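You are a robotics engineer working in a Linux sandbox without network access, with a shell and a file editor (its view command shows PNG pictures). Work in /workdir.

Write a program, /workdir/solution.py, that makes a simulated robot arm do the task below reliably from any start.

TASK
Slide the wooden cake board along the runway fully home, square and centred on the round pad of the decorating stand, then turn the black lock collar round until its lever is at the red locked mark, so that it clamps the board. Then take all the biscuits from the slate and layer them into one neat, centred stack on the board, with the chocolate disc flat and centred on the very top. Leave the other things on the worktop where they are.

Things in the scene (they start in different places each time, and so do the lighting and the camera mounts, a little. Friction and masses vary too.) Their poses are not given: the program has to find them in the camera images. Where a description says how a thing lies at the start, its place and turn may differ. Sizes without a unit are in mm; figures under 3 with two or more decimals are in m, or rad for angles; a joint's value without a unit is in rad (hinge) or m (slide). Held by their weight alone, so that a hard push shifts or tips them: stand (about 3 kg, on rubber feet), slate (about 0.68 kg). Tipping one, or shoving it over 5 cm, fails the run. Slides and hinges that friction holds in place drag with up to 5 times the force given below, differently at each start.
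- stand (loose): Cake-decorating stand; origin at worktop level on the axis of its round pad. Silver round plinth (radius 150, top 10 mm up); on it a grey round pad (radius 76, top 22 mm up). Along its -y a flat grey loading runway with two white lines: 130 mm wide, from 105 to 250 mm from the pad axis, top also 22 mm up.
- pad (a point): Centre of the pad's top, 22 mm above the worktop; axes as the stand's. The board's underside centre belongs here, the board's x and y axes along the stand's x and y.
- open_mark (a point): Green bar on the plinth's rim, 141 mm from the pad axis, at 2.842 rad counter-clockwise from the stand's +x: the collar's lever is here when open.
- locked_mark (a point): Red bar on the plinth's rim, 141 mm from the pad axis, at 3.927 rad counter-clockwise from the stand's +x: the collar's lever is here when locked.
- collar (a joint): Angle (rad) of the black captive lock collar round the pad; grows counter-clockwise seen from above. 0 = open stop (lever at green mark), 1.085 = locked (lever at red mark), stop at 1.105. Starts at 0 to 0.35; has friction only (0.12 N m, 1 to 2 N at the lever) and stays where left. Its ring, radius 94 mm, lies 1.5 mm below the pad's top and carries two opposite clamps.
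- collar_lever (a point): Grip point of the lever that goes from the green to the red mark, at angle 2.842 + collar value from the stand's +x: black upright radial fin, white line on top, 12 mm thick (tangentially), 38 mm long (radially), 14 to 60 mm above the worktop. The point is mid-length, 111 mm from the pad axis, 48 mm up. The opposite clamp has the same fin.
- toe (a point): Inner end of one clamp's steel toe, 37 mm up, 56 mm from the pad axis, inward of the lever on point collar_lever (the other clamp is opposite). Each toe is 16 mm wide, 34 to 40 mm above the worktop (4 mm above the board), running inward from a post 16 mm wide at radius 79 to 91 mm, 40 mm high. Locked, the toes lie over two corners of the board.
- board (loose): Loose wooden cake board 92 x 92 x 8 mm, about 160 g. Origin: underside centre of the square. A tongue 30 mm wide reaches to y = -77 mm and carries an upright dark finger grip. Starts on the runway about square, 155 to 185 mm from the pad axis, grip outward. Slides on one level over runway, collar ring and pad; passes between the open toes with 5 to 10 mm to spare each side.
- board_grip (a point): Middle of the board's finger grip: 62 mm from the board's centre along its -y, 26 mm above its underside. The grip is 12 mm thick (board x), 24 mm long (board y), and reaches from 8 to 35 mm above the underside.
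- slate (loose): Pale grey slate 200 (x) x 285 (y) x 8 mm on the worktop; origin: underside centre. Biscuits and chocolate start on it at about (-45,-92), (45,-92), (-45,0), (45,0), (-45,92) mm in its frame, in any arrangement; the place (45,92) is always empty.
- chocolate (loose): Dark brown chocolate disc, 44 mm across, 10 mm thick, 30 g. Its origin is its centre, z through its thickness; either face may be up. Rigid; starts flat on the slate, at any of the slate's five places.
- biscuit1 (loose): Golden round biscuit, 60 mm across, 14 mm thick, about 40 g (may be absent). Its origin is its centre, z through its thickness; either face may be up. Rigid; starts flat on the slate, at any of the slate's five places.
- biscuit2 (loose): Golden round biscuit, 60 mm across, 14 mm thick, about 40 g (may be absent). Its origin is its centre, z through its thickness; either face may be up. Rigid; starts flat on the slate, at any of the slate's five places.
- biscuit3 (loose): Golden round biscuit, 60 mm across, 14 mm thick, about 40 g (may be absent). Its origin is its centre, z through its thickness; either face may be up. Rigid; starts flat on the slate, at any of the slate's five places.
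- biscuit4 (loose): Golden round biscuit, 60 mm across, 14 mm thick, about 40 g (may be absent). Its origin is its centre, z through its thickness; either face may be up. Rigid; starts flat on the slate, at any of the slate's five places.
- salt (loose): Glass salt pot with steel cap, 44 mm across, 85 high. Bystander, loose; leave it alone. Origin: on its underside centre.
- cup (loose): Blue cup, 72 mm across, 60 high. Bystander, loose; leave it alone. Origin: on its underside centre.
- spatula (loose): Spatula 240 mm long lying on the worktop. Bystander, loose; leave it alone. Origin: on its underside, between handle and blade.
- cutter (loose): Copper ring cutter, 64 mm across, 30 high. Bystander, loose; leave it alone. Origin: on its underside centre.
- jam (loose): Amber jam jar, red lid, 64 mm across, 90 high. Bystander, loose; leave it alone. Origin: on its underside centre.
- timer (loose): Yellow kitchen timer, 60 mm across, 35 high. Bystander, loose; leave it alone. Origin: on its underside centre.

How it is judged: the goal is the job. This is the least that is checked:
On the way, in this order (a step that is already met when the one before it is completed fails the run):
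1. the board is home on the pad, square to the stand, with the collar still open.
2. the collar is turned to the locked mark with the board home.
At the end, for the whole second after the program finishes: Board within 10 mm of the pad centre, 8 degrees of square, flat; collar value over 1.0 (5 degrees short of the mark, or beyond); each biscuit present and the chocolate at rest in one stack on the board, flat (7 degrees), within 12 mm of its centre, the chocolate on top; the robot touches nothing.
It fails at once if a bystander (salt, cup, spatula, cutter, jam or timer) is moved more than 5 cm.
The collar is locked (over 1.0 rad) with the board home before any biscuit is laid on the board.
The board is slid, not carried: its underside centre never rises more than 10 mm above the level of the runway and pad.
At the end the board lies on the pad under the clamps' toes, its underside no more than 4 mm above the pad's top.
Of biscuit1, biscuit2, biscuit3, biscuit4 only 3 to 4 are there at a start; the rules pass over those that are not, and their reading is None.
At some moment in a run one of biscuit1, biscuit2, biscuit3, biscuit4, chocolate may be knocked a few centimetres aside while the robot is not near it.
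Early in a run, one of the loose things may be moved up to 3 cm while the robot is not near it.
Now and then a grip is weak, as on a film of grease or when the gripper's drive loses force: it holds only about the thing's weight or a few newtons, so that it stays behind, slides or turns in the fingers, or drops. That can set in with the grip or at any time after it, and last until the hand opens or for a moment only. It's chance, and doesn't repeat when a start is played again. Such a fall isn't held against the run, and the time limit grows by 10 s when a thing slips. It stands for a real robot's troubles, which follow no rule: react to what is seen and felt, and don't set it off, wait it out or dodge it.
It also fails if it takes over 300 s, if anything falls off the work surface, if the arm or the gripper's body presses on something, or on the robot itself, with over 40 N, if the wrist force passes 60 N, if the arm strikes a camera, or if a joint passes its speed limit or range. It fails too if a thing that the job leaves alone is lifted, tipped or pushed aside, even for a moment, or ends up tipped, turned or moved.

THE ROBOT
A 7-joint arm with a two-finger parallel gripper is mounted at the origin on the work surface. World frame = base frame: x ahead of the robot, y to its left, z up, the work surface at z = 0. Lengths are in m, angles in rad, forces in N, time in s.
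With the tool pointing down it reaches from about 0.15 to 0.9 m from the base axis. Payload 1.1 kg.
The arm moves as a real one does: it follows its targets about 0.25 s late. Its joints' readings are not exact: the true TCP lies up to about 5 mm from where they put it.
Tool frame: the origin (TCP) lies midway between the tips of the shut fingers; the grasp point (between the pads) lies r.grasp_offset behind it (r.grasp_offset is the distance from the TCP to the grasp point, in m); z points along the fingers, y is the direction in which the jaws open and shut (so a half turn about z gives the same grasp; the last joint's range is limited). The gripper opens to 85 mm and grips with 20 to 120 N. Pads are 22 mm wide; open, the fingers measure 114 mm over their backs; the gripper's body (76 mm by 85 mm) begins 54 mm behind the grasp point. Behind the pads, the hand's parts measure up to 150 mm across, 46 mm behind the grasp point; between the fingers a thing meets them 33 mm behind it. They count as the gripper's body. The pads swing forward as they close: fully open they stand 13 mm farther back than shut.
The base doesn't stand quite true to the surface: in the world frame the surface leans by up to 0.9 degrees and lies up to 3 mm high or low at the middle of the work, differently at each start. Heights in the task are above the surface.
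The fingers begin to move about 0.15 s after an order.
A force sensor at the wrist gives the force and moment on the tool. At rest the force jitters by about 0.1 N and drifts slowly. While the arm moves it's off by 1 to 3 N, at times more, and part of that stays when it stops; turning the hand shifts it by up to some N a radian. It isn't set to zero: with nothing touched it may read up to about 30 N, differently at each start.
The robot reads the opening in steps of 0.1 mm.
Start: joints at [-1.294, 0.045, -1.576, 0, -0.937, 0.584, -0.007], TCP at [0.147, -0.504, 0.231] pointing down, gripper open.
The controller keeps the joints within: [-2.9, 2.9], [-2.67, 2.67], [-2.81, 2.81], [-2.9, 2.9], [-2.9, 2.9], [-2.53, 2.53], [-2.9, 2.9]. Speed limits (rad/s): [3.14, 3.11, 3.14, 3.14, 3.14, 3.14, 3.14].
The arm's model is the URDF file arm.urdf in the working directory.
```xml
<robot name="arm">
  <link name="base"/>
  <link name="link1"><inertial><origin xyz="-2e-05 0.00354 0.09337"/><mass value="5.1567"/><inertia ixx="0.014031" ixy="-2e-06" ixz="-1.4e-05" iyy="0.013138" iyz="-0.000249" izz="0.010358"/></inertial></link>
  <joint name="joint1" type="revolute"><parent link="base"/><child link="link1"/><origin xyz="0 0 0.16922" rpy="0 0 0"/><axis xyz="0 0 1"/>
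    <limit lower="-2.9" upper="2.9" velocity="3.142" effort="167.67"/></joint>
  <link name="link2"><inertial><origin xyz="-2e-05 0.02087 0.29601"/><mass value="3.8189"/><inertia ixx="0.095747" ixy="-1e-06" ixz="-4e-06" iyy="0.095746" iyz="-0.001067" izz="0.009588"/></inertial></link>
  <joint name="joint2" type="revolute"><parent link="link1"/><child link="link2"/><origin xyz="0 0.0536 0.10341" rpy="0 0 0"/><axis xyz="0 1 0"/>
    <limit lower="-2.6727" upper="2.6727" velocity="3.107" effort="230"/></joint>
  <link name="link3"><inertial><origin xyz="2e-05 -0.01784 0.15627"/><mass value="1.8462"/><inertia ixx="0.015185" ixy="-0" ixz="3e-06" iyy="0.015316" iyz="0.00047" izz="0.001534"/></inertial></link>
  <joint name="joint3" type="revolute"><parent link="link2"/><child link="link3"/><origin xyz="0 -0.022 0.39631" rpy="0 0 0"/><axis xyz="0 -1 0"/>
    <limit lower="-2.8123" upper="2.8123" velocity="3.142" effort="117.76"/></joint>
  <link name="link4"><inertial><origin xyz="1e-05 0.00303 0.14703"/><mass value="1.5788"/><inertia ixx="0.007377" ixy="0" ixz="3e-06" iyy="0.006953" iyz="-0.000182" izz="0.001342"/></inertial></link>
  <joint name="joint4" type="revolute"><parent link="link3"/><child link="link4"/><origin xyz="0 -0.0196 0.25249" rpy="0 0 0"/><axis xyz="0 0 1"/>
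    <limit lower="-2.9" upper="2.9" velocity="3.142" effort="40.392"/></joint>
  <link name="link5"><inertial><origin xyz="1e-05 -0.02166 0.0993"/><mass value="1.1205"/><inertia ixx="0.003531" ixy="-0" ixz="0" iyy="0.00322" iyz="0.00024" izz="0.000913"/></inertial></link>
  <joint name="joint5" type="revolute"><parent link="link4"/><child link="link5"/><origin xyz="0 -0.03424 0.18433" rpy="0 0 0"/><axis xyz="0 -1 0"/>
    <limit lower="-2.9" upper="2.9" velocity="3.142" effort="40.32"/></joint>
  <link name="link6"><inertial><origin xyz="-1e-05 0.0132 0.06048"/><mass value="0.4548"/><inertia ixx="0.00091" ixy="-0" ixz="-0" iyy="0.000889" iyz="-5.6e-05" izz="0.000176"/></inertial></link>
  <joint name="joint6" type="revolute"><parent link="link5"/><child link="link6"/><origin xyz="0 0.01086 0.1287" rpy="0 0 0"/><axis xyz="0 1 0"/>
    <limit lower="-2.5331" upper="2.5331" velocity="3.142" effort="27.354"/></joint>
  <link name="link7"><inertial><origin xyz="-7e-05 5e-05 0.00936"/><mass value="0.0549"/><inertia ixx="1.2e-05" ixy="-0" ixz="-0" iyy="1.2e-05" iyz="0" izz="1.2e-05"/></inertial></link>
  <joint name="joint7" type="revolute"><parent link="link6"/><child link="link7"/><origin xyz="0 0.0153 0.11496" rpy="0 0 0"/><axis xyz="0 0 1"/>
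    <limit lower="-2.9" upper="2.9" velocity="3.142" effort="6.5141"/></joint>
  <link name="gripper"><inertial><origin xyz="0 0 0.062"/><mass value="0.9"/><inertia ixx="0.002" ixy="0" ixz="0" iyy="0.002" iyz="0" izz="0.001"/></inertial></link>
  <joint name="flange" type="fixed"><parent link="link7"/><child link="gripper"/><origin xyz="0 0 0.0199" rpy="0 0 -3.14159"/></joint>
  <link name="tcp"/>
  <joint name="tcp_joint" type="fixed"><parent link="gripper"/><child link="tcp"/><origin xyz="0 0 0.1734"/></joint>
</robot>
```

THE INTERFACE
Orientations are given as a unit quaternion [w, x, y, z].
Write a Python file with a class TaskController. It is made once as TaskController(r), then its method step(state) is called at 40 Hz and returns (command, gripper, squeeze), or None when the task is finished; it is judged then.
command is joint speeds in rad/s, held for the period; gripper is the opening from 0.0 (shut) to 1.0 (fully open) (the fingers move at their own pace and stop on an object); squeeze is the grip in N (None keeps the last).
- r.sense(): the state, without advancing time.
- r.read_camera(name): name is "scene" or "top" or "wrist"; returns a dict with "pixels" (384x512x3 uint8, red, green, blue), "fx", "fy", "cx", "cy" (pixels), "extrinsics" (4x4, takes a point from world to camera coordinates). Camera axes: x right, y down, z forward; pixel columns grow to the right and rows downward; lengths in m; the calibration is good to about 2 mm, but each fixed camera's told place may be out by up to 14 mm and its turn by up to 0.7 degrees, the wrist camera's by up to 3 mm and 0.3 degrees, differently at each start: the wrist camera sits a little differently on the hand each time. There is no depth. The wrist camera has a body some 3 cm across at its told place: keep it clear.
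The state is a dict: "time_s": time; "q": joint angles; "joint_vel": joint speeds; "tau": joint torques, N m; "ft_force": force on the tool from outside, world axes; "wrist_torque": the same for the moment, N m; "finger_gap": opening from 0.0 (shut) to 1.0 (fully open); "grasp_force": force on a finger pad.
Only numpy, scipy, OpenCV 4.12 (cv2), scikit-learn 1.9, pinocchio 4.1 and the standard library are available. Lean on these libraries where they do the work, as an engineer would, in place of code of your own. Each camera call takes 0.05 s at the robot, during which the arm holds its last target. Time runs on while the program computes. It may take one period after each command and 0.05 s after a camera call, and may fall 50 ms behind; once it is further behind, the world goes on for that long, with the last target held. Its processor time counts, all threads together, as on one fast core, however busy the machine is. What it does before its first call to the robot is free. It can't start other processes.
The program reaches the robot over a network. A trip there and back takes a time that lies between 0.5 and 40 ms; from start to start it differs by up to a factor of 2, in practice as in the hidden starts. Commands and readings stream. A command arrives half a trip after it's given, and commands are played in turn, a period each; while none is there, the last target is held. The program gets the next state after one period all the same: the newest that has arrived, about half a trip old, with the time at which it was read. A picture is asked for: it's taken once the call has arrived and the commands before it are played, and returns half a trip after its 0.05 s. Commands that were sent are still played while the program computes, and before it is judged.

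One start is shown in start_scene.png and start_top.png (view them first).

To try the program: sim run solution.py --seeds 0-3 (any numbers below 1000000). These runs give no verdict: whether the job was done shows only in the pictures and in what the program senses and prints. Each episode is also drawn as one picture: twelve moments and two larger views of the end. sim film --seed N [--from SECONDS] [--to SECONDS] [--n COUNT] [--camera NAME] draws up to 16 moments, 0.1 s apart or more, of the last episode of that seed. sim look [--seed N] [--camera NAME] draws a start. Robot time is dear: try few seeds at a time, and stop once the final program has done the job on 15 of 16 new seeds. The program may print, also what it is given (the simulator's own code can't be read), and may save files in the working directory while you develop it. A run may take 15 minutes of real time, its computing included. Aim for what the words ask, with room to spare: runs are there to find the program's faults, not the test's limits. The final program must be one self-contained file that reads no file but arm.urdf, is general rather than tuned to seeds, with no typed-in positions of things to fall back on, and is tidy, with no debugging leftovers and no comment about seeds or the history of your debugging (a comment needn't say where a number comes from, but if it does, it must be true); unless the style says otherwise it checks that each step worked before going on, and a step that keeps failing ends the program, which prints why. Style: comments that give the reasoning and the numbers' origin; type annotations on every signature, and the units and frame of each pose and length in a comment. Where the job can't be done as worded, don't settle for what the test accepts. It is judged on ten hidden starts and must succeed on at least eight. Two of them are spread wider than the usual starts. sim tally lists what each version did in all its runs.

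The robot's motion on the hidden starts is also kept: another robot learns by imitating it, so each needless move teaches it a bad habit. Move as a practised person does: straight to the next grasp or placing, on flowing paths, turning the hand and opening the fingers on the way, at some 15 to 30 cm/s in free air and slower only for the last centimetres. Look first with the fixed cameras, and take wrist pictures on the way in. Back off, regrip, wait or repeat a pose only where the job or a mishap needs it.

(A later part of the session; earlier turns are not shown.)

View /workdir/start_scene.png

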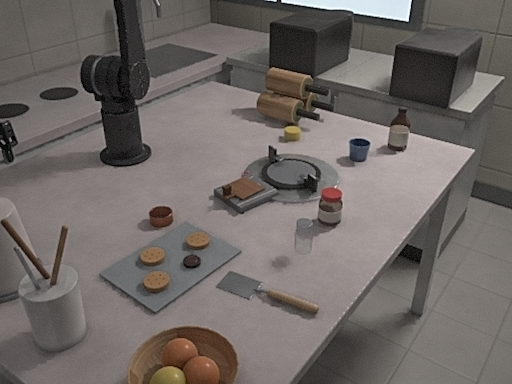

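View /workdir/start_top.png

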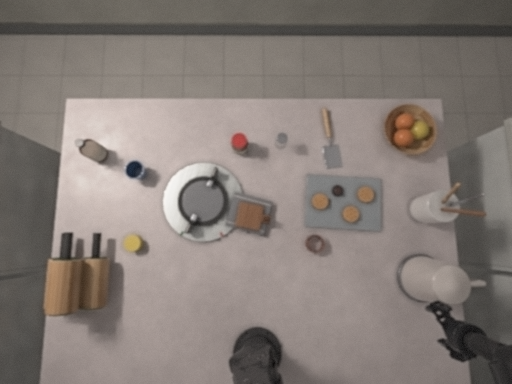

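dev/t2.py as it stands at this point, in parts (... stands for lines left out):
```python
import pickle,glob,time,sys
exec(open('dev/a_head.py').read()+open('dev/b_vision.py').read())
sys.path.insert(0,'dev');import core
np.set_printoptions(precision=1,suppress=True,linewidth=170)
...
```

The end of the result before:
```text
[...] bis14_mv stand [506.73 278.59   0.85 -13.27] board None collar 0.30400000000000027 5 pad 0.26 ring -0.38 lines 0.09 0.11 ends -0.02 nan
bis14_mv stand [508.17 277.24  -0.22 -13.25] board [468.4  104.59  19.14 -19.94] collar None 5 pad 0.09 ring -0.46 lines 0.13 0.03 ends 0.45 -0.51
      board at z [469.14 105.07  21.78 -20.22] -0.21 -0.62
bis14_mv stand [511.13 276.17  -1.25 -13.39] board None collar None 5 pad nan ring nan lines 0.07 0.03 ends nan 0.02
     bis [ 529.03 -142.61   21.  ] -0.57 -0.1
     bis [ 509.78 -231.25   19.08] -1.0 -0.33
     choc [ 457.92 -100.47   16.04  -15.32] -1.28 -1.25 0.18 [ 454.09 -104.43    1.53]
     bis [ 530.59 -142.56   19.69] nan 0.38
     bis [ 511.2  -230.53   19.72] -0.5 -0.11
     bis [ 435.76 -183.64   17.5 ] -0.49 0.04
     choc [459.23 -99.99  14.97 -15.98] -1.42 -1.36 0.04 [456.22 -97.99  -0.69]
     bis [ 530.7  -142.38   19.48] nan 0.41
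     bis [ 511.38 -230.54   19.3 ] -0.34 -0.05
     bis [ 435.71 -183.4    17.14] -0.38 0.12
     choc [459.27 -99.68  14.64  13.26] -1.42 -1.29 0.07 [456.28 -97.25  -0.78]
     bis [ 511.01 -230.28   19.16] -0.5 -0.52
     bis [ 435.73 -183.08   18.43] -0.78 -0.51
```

```bash
cd /workdir; python3 - <<'E'
s=open('dev/b_vision.py').read()
i=s.index('PIECE_OUTLINES = {');j=s.index('def edge_offsets')
s=s[:i]+'''# Origins at the centre of the upper face. Colour edges show a little inside the true rim, the more
# so on a dark thing: by 0.2 mm on a biscuit and 1.3 mm on the chocolate, as measured in pictures.
RIM_OUTLINES = {BISCUIT: circle(BISCUIT.radius - 0.0002, 0, BISCUIT.thickness, WARM, -1, 60),
                CHOCOLATE: circle(CHOCOLATE.radius - 0.0013, 0, CHOCOLATE.thickness, WARM, -1, 48)}
BOSS_OUTLINE = circle(BOSS_RADIUS, 0, 0, WARM, -1, 48)


'''+s[j:]
s=s.replace("spread: Any, reach: int = 12) -> Array | None:","spread: Any, reach: int = 12,\n                share: float = 0.4) -> Array | None:")
s=s.replace("reach is the first search width (px).","reach is the first search width (px), and share the part of the visible\n    outline that must be found.").replace("0.4 * visible.sum()","share * visible.sum()")
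i=s.index('def spot_pieces');j=s.index('def pricked_biscuits')
s=s[:i]+'''def spot_biscuits(plan: Plan) -> list[Piece]:
    """Golden discs of a biscuit's size on something grey, taken to lie flat at the plan's height."""
    red, green, blue = cv2.split(plan.view.sample(plan.view.rgb, plan.pixels))
    # Green lies about halfway from blue to red in a biscuit; it is nearer red in the yellow timer
    # and nearer blue in copper, oranges and the jam's lid.
    hue = (green - blue) / np.maximum(red - blue, 1)
    golden = ((plan.warm > 0.14) & (hue > 0.38) & (hue < 0.68)).astype(np.float32)
    score = plan.band(golden, 0, 0.027) - plan.band((plan.warm > 0.14).astype(np.float32), 0.034, 0.042, 0.3)
    return [Piece(BISCUIT, point, UP) for point in plan.peaks(score, 0.55, 0.05)]


def spot_chocolates(plan: Plan) -> list[Piece]:
    """Dark brown discs of the chocolate's size in the top view, at the plan's height."""
    darkness = plan.band(plan.light, 0.026, 0.034) - np.maximum(
        plan.band(plan.light, 0, 0.010), plan.band(plan.light, 0.010, 0.020))
    brown = plan.band(plan.warm, 0, 0.012)
    score = np.where((brown > 0.02) & (brown < 0.2), darkness, np.nan)
    return [Piece(CHOCOLATE, point, UP) for point in plan.peaks(score, 0.35, 0.04)]


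def fit_piece(view: View, guess: Piece, model: Array, doubt: float = 0.03) -> Piece | None:
    """A flat piece fitted in a wrist view. Its size gives its height, known beforehand to `doubt` (m)."""
    pose = fit_outline(view, model, np.append(guess.top, 0.0), [0.03, 0.03, doubt, 0.01], 10, 0.65)
    return None if pose is None else Piece(guess.kind, pose[:3], UP)


def find_chocolate(view: View, near: Array, half: float) -> Piece | None:
    """The chocolate within `half` (m) of a world point in a wrist view, by its redder middle."""
    plan = Plan(view, near, half + 0.022, 0.002)
    rim = plan.band(plan.warm, 0.016, 0.020)
    dark = plan.band(plan.light, 0, 0.020) < np.median(plan.light[plan.seen > 0])
    score = np.where(dark, plan.band(plan.warm, 0, 0.011) - rim, np.nan)
    for point in plan.peaks(score, 0.035, 0.02)[:3]:
        piece = fit_piece(view, Piece(CHOCOLATE, point, UP), BOSS_OUTLINE)
        if piece is not None:
            return piece
    return None


'''+s[j:]
s=s.replace("""        self.warm = view.sample(view.channels[WARM], self.pixels)
""","""        self.warm = view.sample(view.channels[WARM], self.pixels)
        if self.seen.any():  # Most of any view is grey, so this takes out the light's tint.
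            self.warm -= np.percentile(self.warm[self.seen > 0], 35)
""")
s=s.replace("< np.median(plan.light[plan.seen > 0])","< np.log(110)")
open('dev/b_vision.py','w').write(s)
s=open('dev/a_head.py').read()
s=s.replace("BOSS_RADIUS = 0.013 ","BOSS_RADIUS = 0.0131 ")
open('dev/a_head.py','w').write(s)
E
cat > dev/c_motion.py <<'E'
# ============================================ Motion ============================================

PERIOD = 0.025  # s
CRUISE_SPEED, TURN_SPEED = 0.28, 1.3  # m/s, rad/s
RAMP = 0.55  # s to reach cruising speed
JOINT_SPEED_CAP = 2.5  # rad/s, 80 % of the limits


def progress(elapsed: float, duration: float) -> float:
    """Share of a stroke done after `elapsed` (s): cosine ramps, with a steady speed between."""
    ramp = min(RAMP, duration / 2)

    def ramped(time: float) -> float:
        """Distance, in seconds at full speed, covered by one ramp and the cruise after it."""
        within = min(max(time, 0.0), ramp)
        return (within - ramp / np.pi * np.sin(np.pi * within / ramp)) / 2 + max(time - ramp, 0.0)

    elapsed = min(elapsed, duration)
    return (ramped(elapsed) - ramped(elapsed - duration + ramp)) / (duration - ramp)


@dataclass
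class Stroke:
    """One smooth part of the hand's path."""
    offset: Callable[[float], Array]  # Time since its start (s) -> change of hand pose (m, rad).
    start: float  # s on the path's clock
    duration: float  # s


class Path:
    """The hand pose that is asked for, as a sum of strokes, and the joint speeds that follow it."""

    def __init__(self, joints: Array) -> None:
        self.model = pin.buildModelFromUrdf("arm.urdf")
        self.data = self.model.createData()
        self.tcp = self.model.getFrameId("tcp")
        self.joints = np.array(joints, float)  # The targets (rad) that the sent speeds add up to.
        # The spare joint is used up by bending wrist and elbow in the ratio they start in, so
        # that both straighten together for a long reach.
        self.bend = np.array([0, 0, -self.joints[4] / self.joints[2], 0, 1, 0, 0])
        self.base = self.hand_pose(self.joints, 0.0)  # Hand pose with all finished strokes in it.
        self.strokes: list[Stroke] = []
        self.clock = 0.0  # s of commands sent

    def tool(self, joints: Array) -> Array:
        """Tool-to-world transform (m) at the joint angles (rad)."""
        pin.framesForwardKinematics(self.model, self.data, np.asarray(joints))
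        return self.data.oMf[self.tcp].homogeneous.copy()

    def hand_pose(self, joints: Array, near_yaw: float) -> Array:
        """Hand pose at the joint angles (rad), its yaw within half a turn of near_yaw (rad)."""
        tool = self.tool(joints)
        return np.append(tool[:3, 3], near_yaw + wrap(np.arctan2(tool[1, 0], tool[0, 0]) - near_yaw))

    def at(self, clock: float) -> Array:
        """Hand pose asked for at a time (s) on the path's clock."""
        return self.base + sum(s.offset(min(max(clock - s.start, 0.0), s.duration)) for s in self.strokes)

    @property
    def goal(self) -> Array:
        """Hand pose at which the path ends."""
        return self.at(np.inf)

    @property
    def time_left(self) -> float:
        """Time (s) until the last stroke is sent."""
        return max((s.start + s.duration - self.clock for s in self.strokes), default=0.0)

    def curve(self, shape: Callable[[float], Array], duration: float, delay: float = 0.0) -> None:
        """Add a stroke; shape maps 0..1 to a change of hand pose. Times in s."""
        self.strokes.append(Stroke(lambda time: shape(progress(time, duration)), self.clock + delay, duration))

    def shift(self, change: Any, duration: float, delay: float = 0.0) -> None:
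        """Add a straight stroke that changes the hand pose by (x, y, z, yaw). Times in s."""
        change = np.array(change, float)
        self.curve(lambda share: share * change, duration, delay)

    def steer(self, goal: Array, least: float = 0.4, delay: float = 0.0) -> float:
        """Add the level stroke that ends the path at goal's x, y and yaw; returns its duration (s)."""
        change = (goal - self.goal) * [1, 1, 0, 1]
        cruise = max(np.hypot(*change[:2]) / CRUISE_SPEED, abs(change[3]) / TURN_SPEED)
        duration = max(least, cruise + RAMP if cruise > RAMP else 2 * np.sqrt(cruise * RAMP))
        self.shift(change, duration, delay)
        return duration

    def brake(self, duration: float = 0.3) -> None:
        """Drop the rest of the path and slow to a stop within the duration (s)."""
        here = self.at(self.clock)
        speed = (here - self.at(self.clock - PERIOD)) / PERIOD
        self.base = here
        self.strokes = [Stroke(lambda time: speed * (time - time ** 2 / (2 * duration)), self.clock, duration)]

    def restart(self, pose: Array) -> None:
        """Drop the path and go back to a hand pose close by: the targets run ahead of the arm."""
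        self.base, self.strokes = self.at(self.clock), []
        self.shift(pose - self.base, 0.1)

    def advance(self) -> Array:
        """Move the clock on by a period and return the joint speeds (rad/s) for it."""
        self.clock += PERIOD
        for stroke in [s for s in self.strokes if s.start + s.duration <= self.clock]:
            self.base = self.base + stroke.offset(stroke.duration)
            self.strokes.remove(stroke)
        pose = self.at(self.clock)
        rotation = np.column_stack([heading(pose[3]), heading(pose[3] - np.pi / 2), -UP])
        joints = self.joints.copy()
        for _ in range(2):  # Damped Newton steps; two are plenty from the last period's solution.
            tool = self.tool(joints)
            error = np.r_[pose[:3] - tool[:3, 3], pin.log3(rotation @ tool[:3, :3].T), -self.bend @ joints]
            jacobian = np.vstack([pin.computeFrameJacobian(
                self.model, self.data, joints, self.tcp, pin.LOCAL_WORLD_ALIGNED), self.bend])
            joints += np.linalg.solve(jacobian.T @ jacobian + 1e-4 * np.eye(7), jacobian.T @ error)
        joints = np.clip(joints, self.model.lowerPositionLimit + 0.05, self.model.upperPositionLimit - 0.05)
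        speeds = (joints - self.joints) / PERIOD
        speeds /= max(1.0, np.abs(speeds).max() / JOINT_SPEED_CAP)
        self.joints += speeds * PERIOD
        return speeds


E
cat > dev/d_task.py <<'E'
# =========================================== The job ===========================================

SQUEEZE = 25.0  # N: ample for 160 g, yet a jammed thing slips before the wrist's 60 N limit.
TRAVEL_HEIGHT = 0.115  # m of fingertip above the worktop; the tallest bystander is 0.09 m.
LOOK_HEIGHT = 0.16  # m; from here the wrist camera takes in the whole runway.
FIN_OPENING = 0.040  # m, for the 12 mm grip and lever: 14 mm to spare on each side.
PIECE_MARGIN = 0.009  # m between each open pad and a piece.
TIP_REACH = 0.002  # m by which the tips touched sooner than the pictures foretold, in trials.
TIP_CLEARANCE = 0.0025  # m between the fingertips and what a gripped piece lies on.
CREEP_SPEED = 0.012  # m/s; in trials a touch at this speed peaked at about 22 N.
TOUCH_FORCE = 6.0  # N, twice the sensor's stated error in motion.
HOME_SHIFT, HOME_TURN = 0.002, 0.025  # m, rad: the board is steered until it is this close.
NEAT = 0.006  # m from the board's centre, half of what is allowed; beyond it a piece is laid again.
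STACK_VIEW = 0.068  # m short of the stack: the camera is over it and a held piece does not hide it.
TRIES = 4  # For one step, before the program gives up.
STAND_SPREAD = [0.005, 0.005, 0.003, 0.01]  # How far a known stand may seem to move (m, rad).


class Setback(Exception):
    """A step did not work, but may on another try."""


class GiveUp(Exception):
    """The job cannot go on."""


def rim_points(centre: Array, radius: float, count: int = 24) -> Array:
    """Points (m) on a level circle."""
    return centre + radius * heading(np.linspace(0, 2 * np.pi, count, endpoint=False))


class TaskController:
    """Does the job as one routine, which yields whenever it waits for the next period."""

    def __init__(self, r: Any) -> None:
        self.robot = r
        self.state = r.sense()
        self.path = Path(self.state["q"])
        self.opening = MAX_OPENING  # m, as ordered
        self.held: Kind | None = None  # The piece whose loss interrupts any wait.
        self.mount = np.eye(4)  # Tool to wrist camera, as told.
        self.mount_error = np.zeros(3)  # m, camera frame
        self.top_error = np.zeros(3)  # m, world: what the wrist camera sees, less what the top one sees.
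        self.stand = np.zeros(4)  # Object pose; its z is the worktop's height there.
        self.board = np.zeros(4)  # Object pose.
        self.collar = 0.0  # rad
        self.biscuits = 0  # How many there are,
        self.layers = 0  # and how many of them lie neatly in the stack.
        self.stack_top = 0.0  # m, world z
        self.loose: list[Piece] = []  # Pieces still to be stacked.
        self.vacated: list[Array] = []  # Places (m, world) on the slate that pieces were taken from.
        self.phantoms: list[Array] = []  # Places (m, world) that only the top camera took for a piece.
        self.clutter = np.zeros((0, 3))  # Points (m, world) of other coloured things.
        self.routine = self.job()

    def step(self, state: dict) -> tuple[Array, float, float] | None:
        """Joint speeds (rad/s), opening (0..1) and squeeze (N) for one period; None at the end."""
        self.state = state
        try:
            next(self.routine)
        except StopIteration:
            return None
        except GiveUp as reason:
            print(f"Stopped: {reason}")
            return None
        return self.path.advance(), self.opening / MAX_OPENING, SQUEEZE

    def job(self) -> Steps:
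        """The whole task."""
        yield from self.survey()
        yield from self.persist("clamp the board", self.clamp_board)
        while not (yield from self.persist("stack the next piece", self.stack_next, 2 * TRIES)):
            pass
        print(f"Done: board clamped, {self.layers} biscuits and the chocolate stacked.")

    def persist(self, aim: str, attempt: Callable[[], Steps], tries: int = TRIES) -> Steps:
        """Repeat an attempt until it works and return its result, or give up after so many tries."""
        for _ in range(tries):
            try:
                return (yield from attempt())
            except Setback as reason:
                print(f"{self.state['time_s']:.1f} s: {reason}")
        raise GiveUp(f"could not {aim} in {tries} tries")

    # ---- Senses ----

    @property
    def hand(self) -> Array:
        """Hand pose by the joint readings."""
        return self.path.hand_pose(self.state["q"], self.path.base[3])

    @property
    def gap(self) -> float:
        """Opening of the fingers (m)."""
        return self.state["finger_gap"] * MAX_OPENING

    @property
    def force(self) -> Array:
        """Wrist force (N, world); only its changes mean anything, as it is not zeroed."""
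        return np.array(self.state["ft_force"])

    def wrist_view(self) -> View:
        """A wrist picture, corrected for the camera's mount, with the hand masked out."""
        shot = self.robot.read_camera("wrist")
        view = View(shot, self.mount_error)
        view.tool = np.linalg.inv(shot["extrinsics"]) @ self.mount
        view.hide_hand(self.gap)
        return view

    def survey(self) -> Steps:
        """Before moving: calibrate the wrist camera on the fingers and find everything from above."""
        shot = self.robot.read_camera("wrist")
        view = View(shot, np.zeros(3))
        view.tool = self.path.tool(self.state["q"])
        self.mount = np.asarray(shot["extrinsics"]) @ view.tool
        shift = mount_shift(view)
        if shift is not None:  # Otherwise the told place has to do: it is good to 3 mm.
            self.mount_error = shift
        view = View(self.robot.read_camera("top"), np.zeros(3))
        self.spot_stand(view)
        yield from self.spot_loose(view)
        biscuits = [piece.top for piece in self.loose if piece.kind is BISCUIT]
        if not biscuits:
            raise GiveUp("no biscuits are in sight")
        # No two places on the slate are more than 0.21 m apart: anything farther off is a look-alike.
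        middle = np.median(biscuits, axis=0)
        self.phantoms = [piece.top for piece in self.loose if apart(piece.top, middle) > 0.23]
        self.loose = [piece for piece in self.loose if apart(piece.top, middle) <= 0.23]
        self.biscuits = sum(piece.kind is BISCUIT for piece in self.loose)

    def top_plan(self, view: View) -> Plan:
        """The top view of all that the arm reaches in front of it, at the height of pad and biscuits."""
        return Plan(view, np.array([0.45, 0.0, PAD_TOP]), (0.42, 0.66), 0.004)

    def spot_stand(self, view: View) -> None:
        """Set the stand, board and collar roughly from a top view."""
        pad = spot_pad(self.top_plan(view))
        board = None if pad is None else spot_board(view, pad)
        if board is None:
            raise GiveUp("the stand and its board are not in sight")
        self.board, self.stand = board, board * [0, 0, 0, 1] + [*pad[:2], 0, 0]
        # The lever's heading is good to a few degrees even though the stand's yaw is still rough.
        self.collar = spot_collar(view, self.stand)

    def spot_loose(self, view: View) -> Steps:
        """Renew the loose pieces and the clutter from a top view."""
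        plan = self.top_plan(view)
        yield
        spotted = spot_biscuits(plan)
        yield
        spotted += spot_chocolates(plan)
        coloured = plan.points[(np.abs(plan.warm) > 0.08) & (plan.seen > 0)]
        for piece in spotted:
            coloured = coloured[np.linalg.norm(coloured - piece.top, axis=1) > piece.kind.radius + 0.010]
        coloured = coloured + self.top_error
        self.clutter = coloured[np.linalg.norm(coloured[:, :2] - self.board[:2], axis=1) > 0.1]
        spotted = [replace(piece, top=piece.top + self.top_error) for piece in spotted
                   if all(apart(piece.top, place) > 0.02 for place in self.phantoms)]
        # What lies by the stack is known better from the wrist camera, and the hand hides it from above.
        by_stack = [piece for piece in self.loose if apart(piece.top, self.board) < 0.15]
        self.loose = by_stack + [piece for piece in spotted if apart(piece.top, self.board) > 0.09
                                 and all(apart(piece.top, other.top) > 0.035 for other in by_stack)]

    def refit_stand(self, view: View) -> bool:
        """Refine stand and board in a wrist view; whether the board was seen near where it is known."""
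        stand = fit_outline(view, STAND_OUTLINE, self.stand, STAND_SPREAD, 10)
        if stand is not None:
            self.board[:3] += stand[:3] - self.stand[:3]
            self.stand = stand
        # The stand's large outline gives a better height than the board's own.
        self.board[2] = self.stand[2] + PAD_TOP
        board = fit_outline(view, BOARD_OUTLINE, self.board, [0.005, 0.005, 1e-4, 0.05], 14)
        if board is not None:
            self.board = board
        return board is not None

    # ---- Basic moves ----

    def until(self, condition: Callable[[], bool], timeout: float = 6.0) -> Steps:
        """Wait for a condition; returns False if the timeout (s) comes first. Watches a held piece."""
        end = self.path.clock + timeout
        while not condition():
            if self.held is not None and self.gap < 2 * self.held.radius - 0.005:
                self.lose_piece()
            if self.path.clock >= end:
                return False
            yield
        return True

    def arrived(self, within: float = 0.0025) -> bool:
        """Whether the whole path is sent and the arm has followed it to within a distance (m)."""
        return not self.path.strokes and np.linalg.norm((self.hand - self.path.base)[:3]) < within

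    def settle(self) -> Steps:
        """Wait for the arm to catch up with the end of the path."""
        yield from self.until(self.arrived, self.path.time_left + 0.6)

    def travel(self, goal: Array) -> None:
        """Head for a hand pose in free air, rising first if the hand is down among things."""
        if self.path.strokes and apart(self.path.goal, goal) > 0.03:
            self.path.brake()
        rise = goal[2] - self.path.goal[2]
        lift = 0.35 + abs(rise) / 0.25
        # The level stroke starts gently at half height, so the hand is up before it has gone 1 cm.
        duration = self.path.steer(goal, delay=lift / 2 if rise > 0.01 else 0.0)
        self.path.shift([0, 0, rise, 0], lift if rise > 0 else max(lift, duration))

    def descend(self, goal: Array, careful: bool = False) -> Steps:
        """Blend into a hand pose from above; returns False if something is touched on the way.

        The arm is stiff and late, so a touch is only harmless when creeping. A careful descent
        therefore creeps for the last 15 mm.
        """
        level = max(self.path.time_left, self.path.steer(goal))
        creep = 0.015 if careful else 0.0
        drop = max(self.path.goal[2] - goal[2] - creep, 0.0)
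        duration = 0.55 + drop / 0.25
        # The level motion ends within the first half of the drop, while the hand is still high.
        delay = max(level - 0.4 * duration, 0.0)
        self.path.shift([0, 0, -drop, 0], duration, delay)
        rest = goal[2] - self.path.goal[2]
        if careful:
            self.path.shift([0, 0, rest, 0], RAMP + abs(rest) / CREEP_SPEED, delay + duration - 0.2)
        free = self.force[2]

        def touched() -> bool:
            """Whether something pushes the hand up."""
            return self.force[2] - free > TOUCH_FORCE

        yield from self.until(lambda: self.arrived() or touched(), self.path.time_left + 0.6)
        if touched():
            self.path.restart(self.hand)
            return False
        return True

    def grip(self, width: float, what: str) -> Steps:
        """Close on a thing of this width (m), or open again and raise a Setback."""
        # The fingers stop a little past the width: shut on nothing, they would swing into the support.
        before, self.opening = self.opening, max(width - 0.012, 0.0)
        yield from self.until(lambda: self.state["grasp_force"] > 0.5 * SQUEEZE
                              and self.gap < width + 0.003, 1.0)
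        if abs(self.gap - width) > 0.004:
            gap = self.gap
            yield from self.release(before)
            raise Setback(f"the fingers closed to {1000 * gap:.0f} mm, not on the {what}")

    def release(self, opening: float) -> Steps:
        """Open to this width (m), and wait until the pads are clear of what they held."""
        clear = min(self.gap + 0.004, opening - 0.002)
        self.held, self.opening = None, opening
        yield from self.until(lambda: self.gap > clear, 1.0)

    # ---- Board and collar ----

    def clamp_board(self) -> Steps:
        """Slide the board home and lock the collar."""
        yield from self.persist("slide the board home", self.slide_board)
        if not (yield from self.persist("lock the collar", self.lock_collar)):
            raise Setback("the board is not home after all")

    def home_error(self) -> tuple[float, float]:
        """How far the board is from home (m) and from square (rad)."""
        return apart(self.board, self.stand), abs(self.board[3] - self.stand[3])

    def board_grasp(self, board: Array) -> Array:
        """Hand pose for the finger grip of a board at this pose, the tips 6 mm above its tongue.

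        The camera is on the outer side: that is the shorter turn, and it looks along the runway.
        """
        return np.append(placed([0, GRIP_Y, BOARD_THICKNESS + 0.006], board), board[3] - np.pi / 2)

    def slide_board(self) -> Steps:
        """One attempt at gripping the board and sliding it home."""
        hover = self.board_grasp(self.board)
        hover[2] = self.stand[2] + LOOK_HEIGHT
        self.travel(hover)
        self.opening = MAX_OPENING
        yield from self.until(lambda: np.linalg.norm((self.hand - hover)[:3]) < 0.04)
        yield from self.locate_board(self.wrist_view())
        self.opening = FIN_OPENING
        if not (yield from self.descend(self.board_grasp(self.board))):
            raise Setback("the hand touched something on its way to the board's grip")
        free = self.force
        yield from self.grip(GRIP_THICKNESS, "board's grip")
        try:
            yield from self.steer_board(free)
        except Setback:
            yield from self.release(FIN_OPENING)
            raise
        yield from self.release(FIN_OPENING)

    def locate_board(self, view: View) -> Steps:
        """Measure board and stand in a wrist view, searching widely: either may have been moved."""
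        board = spot_board(view, self.board[:3], 0.07)
        if board is not None:
            board = find_board(view, np.append(board[:3], self.board[3]))
        if board is None:
            raise Setback("the wrist camera does not see the board")
        yield
        if self.top_error.any():  # Measured before: the board may no longer be on the runway.
            stand = fit_outline(view, STAND_OUTLINE, self.stand, STAND_SPREAD)
        else:
            stand = find_stand(view, board)
        if stand is None:
            self.board[:2] = board[:2]
            raise Setback("the wrist camera does not see the runway's lines")
        if not self.top_error.any():
            self.top_error = stand[:3] - self.stand[:3]
            self.collar += self.stand[3] - stand[3]
        self.stand, self.board = stand, board
        self.refit_stand(view)

    def steer_board(self, free: Array) -> Steps:
        """Slide the gripped board home, watching it. free is the force (N) with nothing touched."""
        # The jaws have centred and squared the grip; only its place along the pads is as it was.
        along = turned(self.board[:3] - self.hand[:3], -self.hand[3])[0]
        in_hand = np.array([along, 0.0, 0.0, np.pi / 2])  # Board pose in the hand's level frame.

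        def home_hand() -> Array:
            """Hand pose that puts the board home."""
            yaw = self.stand[3] - in_hand[3]
            return np.append(self.stand[:3] - turned(in_hand[:3], yaw), yaw)

        def slide(done: Callable[[], bool]) -> Steps:
            """Follow the path until done, pressing lightly so that the board stays on the surface."""
            end = self.path.clock + self.path.time_left + 0.6
            while not done() and self.path.clock < end:
                push = self.force - free
                # About 9 N/mm of stiffness and 0.3 s of delay allow a gain of 0.2 mm/s per N.
                self.path.base[2] += PERIOD * 0.0002 * (push[2] - 3.0)
                if np.hypot(*push[:2]) > 18.0 or self.gap < GRIP_THICKNESS - 0.005:
                    self.path.restart(self.hand)
                    self.board[:2] = placed(in_hand[:3], self.hand)[:2]
                    raise Setback("the board jammed or slipped out of the fingers")
                yield

        def look() -> None:
            """Measure the stand, and how the board sits in the hand."""
            view = self.wrist_view()
            hand = np.append(view.tool[:3, 3], np.arctan2(view.tool[1, 0], view.tool[0, 0]))
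            hand[3] = self.path.base[3] + wrap(hand[3] - self.path.base[3])
            self.board = np.append(placed(in_hand[:3], hand), hand[3] + in_hand[3])
            if self.refit_stand(view):
                in_hand[:2] = turned(self.board[:3] - hand[:3], -hand[3])[:2]
                in_hand[3] = self.board[3] - hand[3]

        # Square up and centre on the runway in the first half, well before the board meets the toes.
        change = home_hand() - self.path.goal
        forward = heading(self.stand[3] + np.pi / 2)
        forward = np.append(forward * (forward @ change[:3]), 0.0)
        duration = RAMP + np.linalg.norm(forward) / 0.12
        self.path.shift(forward, duration)
        self.path.steer(home_hand(), duration / 2)
        for remaining in (0.12, 0.04):  # m from home: before the toes, and in time for the last stretch.
            if apart(self.hand, self.path.goal) > remaining:
                yield from slide(lambda: apart(self.hand, self.path.goal) < remaining)
                look()
                self.path.steer(home_hand())
        for _ in range(TRIES):
            yield from slide(lambda: not self.path.strokes and apart(self.hand, self.path.base) < 0.0015)
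            look()
            shift, turn = self.home_error()
            if shift < HOME_SHIFT and turn < HOME_TURN:
                return
            self.path.steer(home_hand(), 0.6)
        raise Setback("the board does not follow the hand")

    def lever_grasp(self, collar: float) -> Array:
        """Hand pose for the lever at a collar value (rad): camera inward, 22 mm of fin between the pads."""
        angle = self.stand[3] + LEVER_OPEN + collar
        return np.append(self.stand[:3] + LEVER_RADIUS * heading(angle) + (LEVER_TOP - 0.022) * UP, angle - np.pi)

    def read_collar(self) -> bool:
        """Measure stand, board and collar with the wrist camera; whether the collar was seen."""
        view = self.wrist_view()
        self.refit_stand(view)
        collar = find_collar(view, self.stand)
        if collar is not None:
            self.collar = collar
        return collar is not None

    def lock_collar(self) -> Steps:
        """One attempt at locking the collar; returns False, without turning it, if the board is not home."""
        hover = self.lever_grasp(self.collar)
        hover[2] = self.stand[2] + TRAVEL_HEIGHT
        self.travel(hover)
        self.opening = FIN_OPENING
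        yield from self.until(lambda: np.linalg.norm((self.hand - hover)[:3]) < 0.025)
        if not self.read_collar():
            raise Setback("the wrist camera does not see the lever")
        if abs(self.collar - COLLAR_LOCKED) < 0.035:
            return True
        shift, turn = self.home_error()
        if shift > 2.5 * HOME_SHIFT or turn > 2.5 * HOME_TURN:
            return False
        start = self.lever_grasp(self.collar)
        if not (yield from self.descend(start)):
            raise Setback("the hand touched something on its way to the lever")
        free = self.force
        yield from self.grip(LEVER_THICKNESS, "lever")
        sweep = COLLAR_LOCKED - self.collar
        self.path.curve(lambda share: self.lever_grasp(self.collar + share * sweep) - start,
                        RAMP + abs(sweep) / 0.9)

        def blocked() -> bool:
            """Whether the lever resists with clearly more than the 10 N that its friction can."""
            return np.linalg.norm(self.force - free) > 20.0

        yield from self.until(lambda: self.arrived(0.0015) or blocked(), self.path.time_left + 0.5)
        if self.path.strokes or blocked():
            self.path.restart(self.hand)
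        self.collar = self.hand[3] + np.pi - self.stand[3] - LEVER_OPEN
        yield from self.leave(FIN_OPENING)
        yield from self.until(lambda: self.hand[2] > self.stand[2] + 0.085)
        if not self.read_collar() or abs(self.collar - COLLAR_LOCKED) > 0.035:
            raise Setback("the lever is not seen at the red mark")
        return True

    def leave(self, opening: float) -> Steps:
        """Let go, look over the slate from above while the fingers open, and head for the next piece."""
        self.held, self.opening = None, opening
        clear = min(self.gap + 0.004, opening - 0.002)
        yield
        yield from self.spot_loose(View(self.robot.read_camera("top"), np.zeros(3)))
        yield from self.until(lambda: self.gap > clear, 1.0)
        piece = self.next_piece()
        self.travel(self.over_stack(0.0, self.path.goal[3]) if piece is None else self.over_piece(piece))

    # ---- Choosing pieces and grasps ----

    def next_piece(self) -> Piece | None:
        """What to pick next: strays by the stack from the top down, then the nearest biscuit, then chocolate."""
        strays = [piece for piece in self.loose if apart(piece.top, self.board) < 0.07]
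        if strays:
            return max(strays, key=lambda piece: piece.top[2])
        kind = BISCUIT if self.layers < self.biscuits else CHOCOLATE
        return min((piece for piece in self.loose if piece.kind is kind),
                   key=lambda piece: apart(piece.top, self.board), default=None)

    def stack_yaw(self, source: Array) -> float:
        """Hand yaw (rad) for laying a piece brought from source (m, world), the camera leading.

        Between 50 and 105 degrees in the stand's frame the open fingers miss the locked clamps
        and the board's grip by over 15 mm.
        """
        bearing = np.arctan2(*(self.board - source)[1::-1])
        return self.stand[3] + float(np.clip(wrap(bearing - self.stand[3]), np.radians(50), np.radians(105)))

    def obstacles(self, piece: Piece) -> Array:
        """Points (m, world) on the upper edges of what the fingers must miss to grip a piece."""
        lever = self.stand + [0, 0, 0, LEVER_OPEN + self.collar]
        clamps = [[side * x, y, 0.040 if x < 0.092 else LEVER_TOP]
                  for side in (-1, 1) for x in np.arange(0.056, 0.131, 0.008) for y in (-0.008, 0.008)]
        grip = [[x, GRIP_Y + y, GRIP_TOP] for x in (-0.006, 0.006) for y in (-0.012, 0, 0.012)]
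        runway = edges(box(0.065, 0.0, (-0.250, -0.105)), PAD_TOP, 0, GREY, 0.008)[:, :3]
        parts = [placed(clamps, lever), placed(grip, self.board), placed(runway, self.stand),
                 placed(BOARD_OUTLINE[:, :3], self.board),
                 rim_points(self.stand[:3] + RING_TOP * UP, RING_RADIUS, 72), self.clutter + 0.01 * UP]
        if self.layers:
            parts.append(rim_points(np.append(self.board[:2], self.stack_top), BISCUIT.radius))
        parts += [rim_points(other.top, other.kind.radius) for other in self.loose if other is not piece]
        points = np.vstack(parts)
        near = np.linalg.norm(points[:, :2] - piece.top[:2], axis=1) < 0.09
        return points[near & (points[:, 2] > piece.centre[2] - piece.kind.thickness / 2 + 0.003)]

    def piece_grasp(self, piece: Piece, usual: float) -> Array:
        """Hand pose for a piece, turned from the usual yaw (rad) no more than clearance and tilt need."""
        yaws = usual + np.radians(np.arange(-90, 91, 5))
        ahead, jaws = heading(yaws), heading(yaws + np.pi / 2)
        offsets = self.obstacles(piece) - piece.centre
        backs = piece.kind.radius + PIECE_MARGIN + FINGER_THICKNESS
        clearance = np.hypot(np.maximum(np.abs(offsets @ ahead.T) - PAD_HALF_WIDTH, 0),
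                             np.maximum(np.abs(offsets @ jaws.T) - backs, 0)).min(0, initial=0.012)
        # Clearance counts up to 12 mm, and 1 mm of it is worth 0.15 rad. A leaning piece is taken
        # across its level diameter; apparent tilts under 0.1 rad are noise.
        slope = np.maximum(np.abs(jaws @ piece.normal) - 0.1, 0)
        cost = np.abs(yaws - usual) - 150 * clearance + 8 * slope + 2.0 * (clearance < 0.002)
        height = TIP_CLEARANCE + TIP_REACH - tip_setback(2 * piece.kind.radius) - piece.kind.thickness / 2
        return np.append(piece.centre + height * UP, yaws[cost.argmin()])

    def travel_level(self) -> float:
        """World z (m) at which the fingertips and a held piece clear everything, the stack included."""
        return max(self.stand[2] + TRAVEL_HEIGHT, self.stack_top + 0.05)

    def over_piece(self, piece: Piece) -> Array:
        """Hand pose above a piece, turned for the grasp."""
        pose = self.piece_grasp(piece, self.stack_yaw(piece.top))
        pose[2] = max(self.travel_level(), piece.top[2] + 0.06)
        return pose

    def over_stack(self, short: float, yaw: float) -> Array:
        """Hand pose above the stack, `short` (m) before it, at a yaw (rad)."""
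        return np.array([*(self.board[:3] - short * heading(yaw))[:2], self.travel_level(), yaw])

    # ---- Stacking ----

    def stack_next(self) -> Steps:
        """One attempt at adding a piece to the stack; returns whether the stack is finished."""
        if self.next_piece() is None:
            yield from self.search()
        piece = yield from self.pick(self.next_piece())
        yield from self.lay(piece)
        return piece.kind is CHOCOLATE

    def note(self, pieces: list[Piece]) -> None:
        """Take pieces measured by the wrist camera in place of the loose ones that they must be."""
        self.loose = pieces + [old for old in self.loose if all(
            new.kind is not old.kind or (new.kind is BISCUIT and apart(new.top, old.top) > 0.035)
            for new in pieces)]

    def in_stack(self, piece: Piece) -> bool:
        """Whether a piece lies flat and centred at the height of a layer."""
        above = piece.top[2] - piece.kind.thickness - self.board[2] - BOARD_THICKNESS
        return (apart(piece.top, self.board) < NEAT and piece.tilt < 0.17
                and abs(wrap(above, BISCUIT.thickness)) < 0.0045)

    def measure(self, view: View, guess: Piece, thorough: bool) -> Piece | None:
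        """The piece of the guess's kind that lies nearest to it in a wrist view, if any.

        A thorough look also takes a bare outline, since a piece may have landed on another face.
        """
        found = [piece for piece in pricked_biscuits(view) if not self.in_stack(piece)]
        if guess.kind is CHOCOLATE:
            for rise in (0.0, 0.03, 0.06) if thorough else (0.0,):
                chocolate = find_chocolate(view, guess.top + rise * UP, 0.11 if thorough else 0.06)
                if chocolate is not None:
                    found.append(chocolate)
                    break
        if thorough and not any(p.kind is guess.kind and apart(p.top, guess.top) < 0.04 for p in found):
            spot = spot_biscuits if guess.kind is BISCUIT else spot_chocolates
            for rough in spot(Plan(view, guess.top, 0.12, 0.003)):
                if all(apart(rough.top, p.top) > 0.03 for p in found) and apart(rough.top, self.board) > 0.03:
                    found += filter(None, [fit_piece(view, rough, RIM_OUTLINES[guess.kind])])
        self.note(found)
        piece = min((p for p in found if p.kind is guess.kind and apart(p.top, guess.top) < (0.15 if thorough else 0.05)),
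                    key=lambda p: apart(p.top, guess.top), default=None)
        if piece is None:
            return None
        # If another piece rests on it, that one has to go first.
        return max((p for p in found if apart(p.top, piece.top) < p.kind.radius + piece.kind.radius - 0.003),
                   key=lambda p: p.top[2])

    def pick(self, guess: Piece) -> Steps:
        """Go to a piece, measuring it on the way in, and grip it; returns it as measured."""
        hover = self.over_piece(guess)
        self.travel(hover)
        self.opening = min(2 * (guess.kind.radius + PIECE_MARGIN), MAX_OPENING)
        yield from self.until(lambda: np.linalg.norm((self.hand - hover)[:3]) < 0.045)
        piece = None if guess.disturbed else self.measure(self.wrist_view(), guess, False)
        careful = piece is None
        if piece is None:  # Stop a little short, where the place lies in the middle of the picture.
            self.opening = MAX_OPENING
            self.travel(hover + np.append(0.03 * UP - 0.02 * heading(hover[3]), 0.0))
            yield from self.settle()
            piece = self.measure(self.wrist_view(), guess, True)
        self.loose = [other for other in self.loose if other is not guess or other is piece]
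        if piece is None:
            if not guess.disturbed:
                self.phantoms.append(guess.top - self.top_error)
            raise Setback(f"no {guess.kind.name} lies where it was expected")
        on_slate = not careful and piece.tilt < 0.17 and apart(piece.top, self.stand) > 0.26
        if on_slate and apart(piece.top, guess.top) < 0.02:
            self.top_error[:2] += (piece.top - guess.top)[:2]
        self.opening = 2 * (piece.kind.radius + PIECE_MARGIN)
        grasp = self.piece_grasp(piece, hover[3])
        piece.disturbed = True  # Until it is safely gripped, a failure may shift it.
        if not (yield from self.descend(grasp, not on_slate)):
            # Rise by what the pads will swing forward, and grip if they still reach the piece's side.
            swing = tip_setback(self.opening) - tip_setback(2 * piece.kind.radius)
            if self.path.goal[2] + swing - grasp[2] > piece.kind.thickness / 2:
                self.clutter = np.vstack([self.clutter, placed(
                    [[0, side * (self.opening / 2 + 0.007), 0.02] for side in (-1, 1)], grasp)])
                raise Setback(f"a finger landed on something beside the {piece.kind.name}")
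            self.path.shift([0, 0, swing + 0.001, 0], 0.3)
            yield from self.settle()
        yield from self.grip(2 * piece.kind.radius, piece.kind.name)
        self.held = piece.kind
        self.loose = [other for other in self.loose if other is not piece]
        if on_slate:
            self.vacated.append(piece.centre - piece.kind.thickness / 2 * UP)
        return piece

    def lose_piece(self) -> None:
        """Stop after the held piece has gone, and note that it must lie about here."""
        kind, self.held, self.opening = self.held, None, MAX_OPENING
        self.path.brake()
        self.loose.append(Piece(kind, np.append(self.hand[:2], self.stand[2] + PAD_TOP), UP, True))
        raise Setback(f"the {kind.name} slipped out of the fingers")

    def read_stack(self, view: View, biscuits: list[Piece]) -> bool:
        """Count the stack by the height of its top and note strays; whether it is free to build on.

        biscuits are those seen in the wrist view, other than one in the hand.
        """
        self.refit_stand(view)
        board_top = self.board[2] + BOARD_THICKNESS
        top = next((piece for piece in biscuits if self.in_stack(piece)), None)
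        strays = [piece for piece in biscuits if piece is not top and apart(piece.top, self.board) < 0.15]
        self.note(strays)
        over = [piece for piece in strays if apart(piece.top, self.board) < 2 * BISCUIT.radius]
        if top is not None:
            self.layers, self.stack_top = round((top.top[2] - board_top) / BISCUIT.thickness), top.top[2]
            self.loose = [piece for piece in self.loose
                          if piece.kind is CHOCOLATE or apart(piece.top, self.board) > 0.035]
            return all(p.top[2] + BISCUIT.radius * np.sin(p.tilt) < self.stack_top + 0.002 for p in over)
        if over:  # At most the layers under the highest stray can be neat; they are seen once it is off.
            under = round((max(p.top[2] for p in over) - board_top) / BISCUIT.thickness) - 1
            self.layers = max(min(self.layers, under), 0)
        self.stack_top = board_top + self.layers * BISCUIT.thickness
        return not over and self.layers == 0

    def held_piece(self, view: View, gripped: Piece, biscuits: list[Piece]) -> Piece | None:
        """The piece in the fingers in a wrist view, expected where it was gripped (tool frame)."""
        expected = view.tool[:3, :3] @ gripped.top + view.tool[:3, 3]
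        if gripped.kind is BISCUIT:
            return next((p for p in biscuits if np.linalg.norm(p.top - expected) < 0.022), None)
        return fit_piece(view, Piece(CHOCOLATE, expected, UP), BOSS_OUTLINE, 0.004)

    def lay(self, piece: Piece) -> Steps:
        """Carry the gripped piece to the stack, check both on the way in, lay it, and check again."""
        tool = self.path.tool(self.state["q"])
        # From here on the piece's top and normal are in the tool frame. The jaws have centred it.
        gripped = Piece(piece.kind, (piece.top - tool[:3, 3]) @ tool[:3, :3] * [1, 0, 1], piece.normal @ tool[:3, :3])
        yaw = self.stack_yaw(piece.top)
        on_the_way = apart(piece.top, self.board) > 0.15
        if on_the_way:
            self.travel(self.over_stack(0.0, yaw))
            # The picture is taken some 0.04 s, or 8 mm, after it is asked for.
            yield from self.until(lambda: apart(self.hand, self.board) < STACK_VIEW + 0.008)
        for passing in (True, False) if on_the_way else (False,):
            if not passing:
                self.travel(self.over_stack(STACK_VIEW, yaw) + [0, 0, 0.02, 0])
                yield from self.settle()
            view = self.wrist_view()
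            biscuits = pricked_biscuits(view)
            seen = self.held_piece(view, gripped, biscuits)
            if seen is not None:
                gripped = Piece(piece.kind, (seen.top - view.tool[:3, 3]) @ view.tool[:3, :3],
                                seen.normal @ view.tool[:3, :3])
            view.hide(rim_points(view.tool[:3, :3] @ gripped.top + view.tool[:3, 3], piece.kind.radius + 0.003))
            ready = self.read_stack(view, [other for other in biscuits if other is not seen])
            if ready:
                break
        careful = seen is None or seen.tilt > 0.17
        if not ready or (piece.kind is CHOCOLATE and self.layers < self.biscuits):
            yield from self.put_aside(gripped)
            raise Setback("the stack was disturbed and has to be put right first")

        yield from self.set_down(gripped, np.append(self.board[:2], self.stack_top), yaw, careful)
        laid = Piece(piece.kind, np.append(self.board[:2], self.stack_top + piece.kind.thickness), UP, True)
        if piece.kind is CHOCOLATE:
            yield from self.release(2 * (piece.kind.radius + PIECE_MARGIN))
            self.path.shift([0, 0, 0.07, 0], 0.7)
            yield from self.settle()
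            view = self.wrist_view()
            self.refit_stand(view)
            seen = find_chocolate(view, laid.top, 0.04) or fit_piece(view, laid, RIM_OUTLINES[CHOCOLATE])
            if seen is None or apart(seen.top, self.board) > NEAT or abs(seen.top[2] - laid.top[2]) > 0.007:
                self.loose = [replace(seen or laid, disturbed=True)]
                raise Setback("the chocolate is not centred on the stack")
            return
        self.layers, self.stack_top = self.layers + 1, laid.top[2]
        layers = self.layers
        yield from self.leave(2 * (piece.kind.radius + PIECE_MARGIN))
        yield from self.until(lambda: apart(self.hand, self.board) > 0.015 or self.arrived())
        view = self.wrist_view()
        if not self.read_stack(view, pricked_biscuits(view)) or self.layers < layers:
            yield from self.inspect_stack()
            if self.layers < layers:
                raise Setback("the biscuit does not lie neatly on the stack")

    def set_down(self, gripped: Piece, place: Array, yaw: float, careful: bool) -> Steps:
        """Lower the held piece (tool frame) until it is just on a place (m, world), at a hand yaw (rad)."""
        flip = np.array([1.0, -1.0, -1.0])  # Tool frame to the hand's level frame.
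        piece = Piece(gripped.kind, gripped.top * flip, gripped.normal * flip)
        # A piece that has turned in the fingers meets the place with its rim, and then falls flat.
        below = piece.kind.thickness / 2 + (piece.kind.radius * np.sin(piece.tilt) if piece.tilt > 0.17 else 0.0)
        goal = place + below * UP - turned(piece.centre, yaw)
        yield from self.descend(np.append(goal, yaw), careful)

    def put_aside(self, gripped: Piece) -> Steps:
        """Put the held piece (tool frame) down at a free place that a piece was taken from."""
        place = next((place for place in reversed(self.vacated)
                      if all(apart(place, other.top) > 0.065 for other in self.loose)), None)
        if place is None:
            raise GiveUp("there is no free place to put a piece aside")
        piece = Piece(gripped.kind, place + gripped.kind.thickness * UP, UP)
        hover = self.over_piece(piece)
        self.travel(hover)
        yield from self.until(lambda: apart(self.hand, hover) < 0.045)
        yield from self.set_down(gripped, place, hover[3], True)
        yield from self.release(2 * (piece.kind.radius + PIECE_MARGIN))
        self.loose.append(piece)
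        yield from self.inspect_stack()

    def inspect_stack(self) -> Steps:
        """Look at the stack with an empty hand, from rest."""
        self.travel(self.over_stack(0.03, self.stand[3] + np.radians(75)) + [0, 0, 0.04, 0])
        yield from self.until(lambda: self.hand[2] > self.stack_top + 0.03)
        self.opening = MAX_OPENING
        yield from self.settle()
        view = self.wrist_view()
        biscuits = pricked_biscuits(view)
        if not self.read_stack(view, biscuits) and all(apart(p.top, self.board) > 0.06 for p in biscuits):
            self.layers, self.stack_top = 0, self.board[2] + BOARD_THICKNESS

    def search(self) -> Steps:
        """Look for a missing piece: from the stack, then from the slate, as the arm hides its own side."""
        yield from self.inspect_stack()
        for place in (None, *self.vacated[-1:]):
            if place is not None:
                self.travel(np.array([*place[:2], self.travel_level(), self.path.goal[3]]))
                yield from self.settle()
            yield from self.spot_loose(View(self.robot.read_camera("top"), np.zeros(3)))
            if self.next_piece() is not None:
                return
        self.phantoms = []
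        raise Setback("a piece is missing")
E
python3 - <<'E'
s=open('/workdir/dev/a_head.py').read()
s=s.replace("@dataclass\nclass Piece","@dataclass(eq=False)\nclass Piece").replace("    normal: Array  # Unit normal of the upper face (world).\n","    normal: Array  # Unit normal of the upper face (world).\n    disturbed: bool = False  # Dropped or jostled since it was seen, so that its place is a guess.\n")
s=s.replace("SLATE_TOP = 0.008\n","")
open('/workdir/dev/a_head.py','w').write(s)
s=open('/workdir/dev/c_motion.py').read().replace("@dataclass\nclass Stroke","@dataclass(eq=False)\nclass Stroke")
open('/workdir/dev/c_motion.py','w').write(s)
s=open('/workdir/dev/b_vision.py').read()
s=s.replace("half: float, cell: float) -> None:","half: Any, cell: float) -> None:").replace("half is half the side and cell the grid (m).","half is the reach in x and y, and cell the grid (m).")
s=s.replace("""        steps = np.arange(-half, half, cell)
        x, y = np.meshgrid(centre[0] + steps, centre[1] + steps)
""","""        x, y = np.meshgrid(*(middle + np.arange(-side, side, cell)
                             for middle, side in zip(centre, np.broadcast_to(half, 2))))
""").replace("level square","level rectangle")
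i=s.index('def spot_board');j=s.index('def best_pose')
s=s[:i]+'''def spot_board(view: View, near: Array, within: float) -> Array | None:
    """Rough origin (m, world) of the board: the warmest patch of its size `within` (m) of a point."""
    plan = Plan(view, near + BOARD_THICKNESS * UP, within + 0.06, 0.003)
    warmth = plan.band(plan.warm, 0, BOARD_HALF)
    warmth[np.linalg.norm(plan.points - near, axis=2) > within] = np.nan
    return next((point - BOARD_THICKNESS * UP for point in plan.peaks(warmth, 0.1, 2.0)), None)


'''+s[j:]
s=s.replace("plan.band(plan.light, inner, outer, 0.15)","plan.band(plan.light, inner, outer)")
open('/workdir/dev/b_vision.py','w').write(s)
s=open('/workdir/dev/d_task.py').read()
s=s.replace("""        board = None if pad is None else spot_board(view, pad)
""","""        board = None if pad is None else spot_board(view, pad, 0.2)
""").replace("""        self.board, self.stand = board, board * [0, 0, 0, 1] + [*pad[:2], 0, 0]
""","""        yaw = np.arctan2(*(pad - board)[1::-1]) - np.pi / 2
        self.board, self.stand = np.append(board, yaw), np.append(pad - PAD_TOP * UP, yaw)
""").replace("np.append(board[:3], self.board[3])","np.append(board, self.board[3])")
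open('/workdir/dev/d_task.py','w').write(s)
E
cat > dev/wrap.py <<'E'


import pickle as _pk, time as _tm, sys as _sys
_Base=TaskController
class _R:
    def __init__(s,r,o): s.r=r;s.o=o
    def sense(s): return s.r.sense()
    def read_camera(s,n):
        c=s.r.read_camera(n); f=_sys._getframe(1); nm=f.f_code.co_name+'<'+f.f_back.f_code.co_name
        s.o._pics.append((nm,n,c,s.o.state,len(s.o._log))); return c
def _f(p): return None if p is None else np.round(np.r_[np.asarray(p)[:3]*1e3,np.degrees(np.asarray(p)[3:])],1).tolist()
class TaskController(_Base):
    def __init__(s,r):
        s._log=[];s._pics=[];s._ev=[];super().__init__(_R(r,s))
    def _e(s,*a): s._ev.append('%.2f '%s.state['time_s']+' '.join(map(str,a)))
    def step(s,st):
        t=_tm.process_time()
        try: o=super().step(st)
        except Exception:
            import traceback;print(traceback.format_exc());o=None
        s._log.append((st,s.path.at(s.path.clock),s.hand,s.opening,_tm.process_time()-t))
        if o is None or st['time_s']>200:
            import zlib
            key='%08x'%zlib.crc32(s._pics[1][2]['pixels'].tobytes())
            _pk.dump((s._log,s._pics,s._ev,s.mount,s.mount_error),open('data/run_%s.pkl'%key,'wb'));print('log',key);return None
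        return o
    def refit_stand(s,v):
        o=super().refit_stand(v);s._e('refit',o,'stand',_f(s.stand),'board',_f(s.board));return o
    def read_collar(s):
        b=s.collar;o=super().read_collar();s._e('collar',o,round(b,3),round(s.collar,3));return o
    def measure(s,v,g,t):
        o=super().measure(v,g,t);s._e('measure',g.kind.name,t,_f(g.top),o and (_f(o.top),round(np.degrees(o.tilt),1)));return o
    def held_piece(s,v,g,b):
        o=super().held_piece(v,g,b);s._e('held',_f(g.top),o and (_f((o.top-v.tool[:3,3])@v.tool[:3,:3]),round(np.degrees(o.tilt),1)));return o
    def read_stack(s,v,b):
        o=super().read_stack(v,b);s._e('stack',o,s.layers,[(_f(p.top-s.board[:3]),round(np.degrees(p.tilt),1)) for p in b]);return o
    def descend(s,g,careful=False):
        f=s.force;o=yield from super().descend(g,careful);s._e('descend',careful,o,_f(g),'err',_f(s.hand-g),'dF',np.round(s.force-f,1));return o
    def grip(s,w,n):
        f=s.force;yield from super().grip(w,n);s._e('grip',n,round(s.gap*1e3,1),round(s.state['grasp_force'],1),'err',_f(s.hand-s.path.goal),'dF',np.round(s.force-f,1))
    def spot_loose(s,v):
        yield from super().spot_loose(v);s._e('loose',[(p.kind.name[0],_f(p.top)[:2]) for p in s.loose])
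E
cat > dev/build.sh <<'E'
cd /workdir; cat dev/a_head.py dev/b_vision.py dev/c_motion.py dev/d_task.py > solution.py; cat solution.py dev/wrap.py > dev/logged.py
E
sh dev/build.sh
cat > dev/t5.py <<'E'
import pickle,glob,time,sys
sys.path.insert(0,'.')
from solution import *
d=pickle.load(open('data/p0.pkl','rb'))
class R:
    def sense(s): return d['st']
    def read_camera(s,n):
        c=dict(d[n])
        if n=='top': c['pixels']=cv2.imread(s.f)[...,::-1]
        return c
out=[]
for f in sorted(glob.glob('data/t/*'))+[f'pics/look_{i}.png' for i in range(1,7)]:
    r=R();r.f=f;c=TaskController(r);T=[];t=time.time()
    for _ in c.survey(): T.append(int(1e3*(time.time()-t)));t=time.time()
    print(f,c.biscuits,len(c.loose)-c.biscuits,len(c.phantoms),round(c.collar,2),T,int(1e3*(time.time()-t)))
    v=View(r.read_camera('top'),np.zeros(3));im=cv2.imread(f)
    P=lambda p:tuple(np.round(v.project(np.array(p[:3]))).astype(int).tolist())
    for p in c.loose: cv2.circle(im,P(p.top),3,(0,255,0) if p.kind is BISCUIT else (255,255,0),-1)
    for p in c.phantoms: cv2.circle(im,P(p),3,(255,0,255),-1)
    cv2.line(im,P(c.stand),P(c.board),(0,0,255));cv2.circle(im,P(c.lever_grasp(c.collar)),2,(0,255,255),-1)
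    out.append(im[90:290,110:440])
cv2.imwrite('m.png',np.vstack([np.hstack(out[i:i+6]) for i in range(0,36,6)]))
E
python3 dev/t5.py
```

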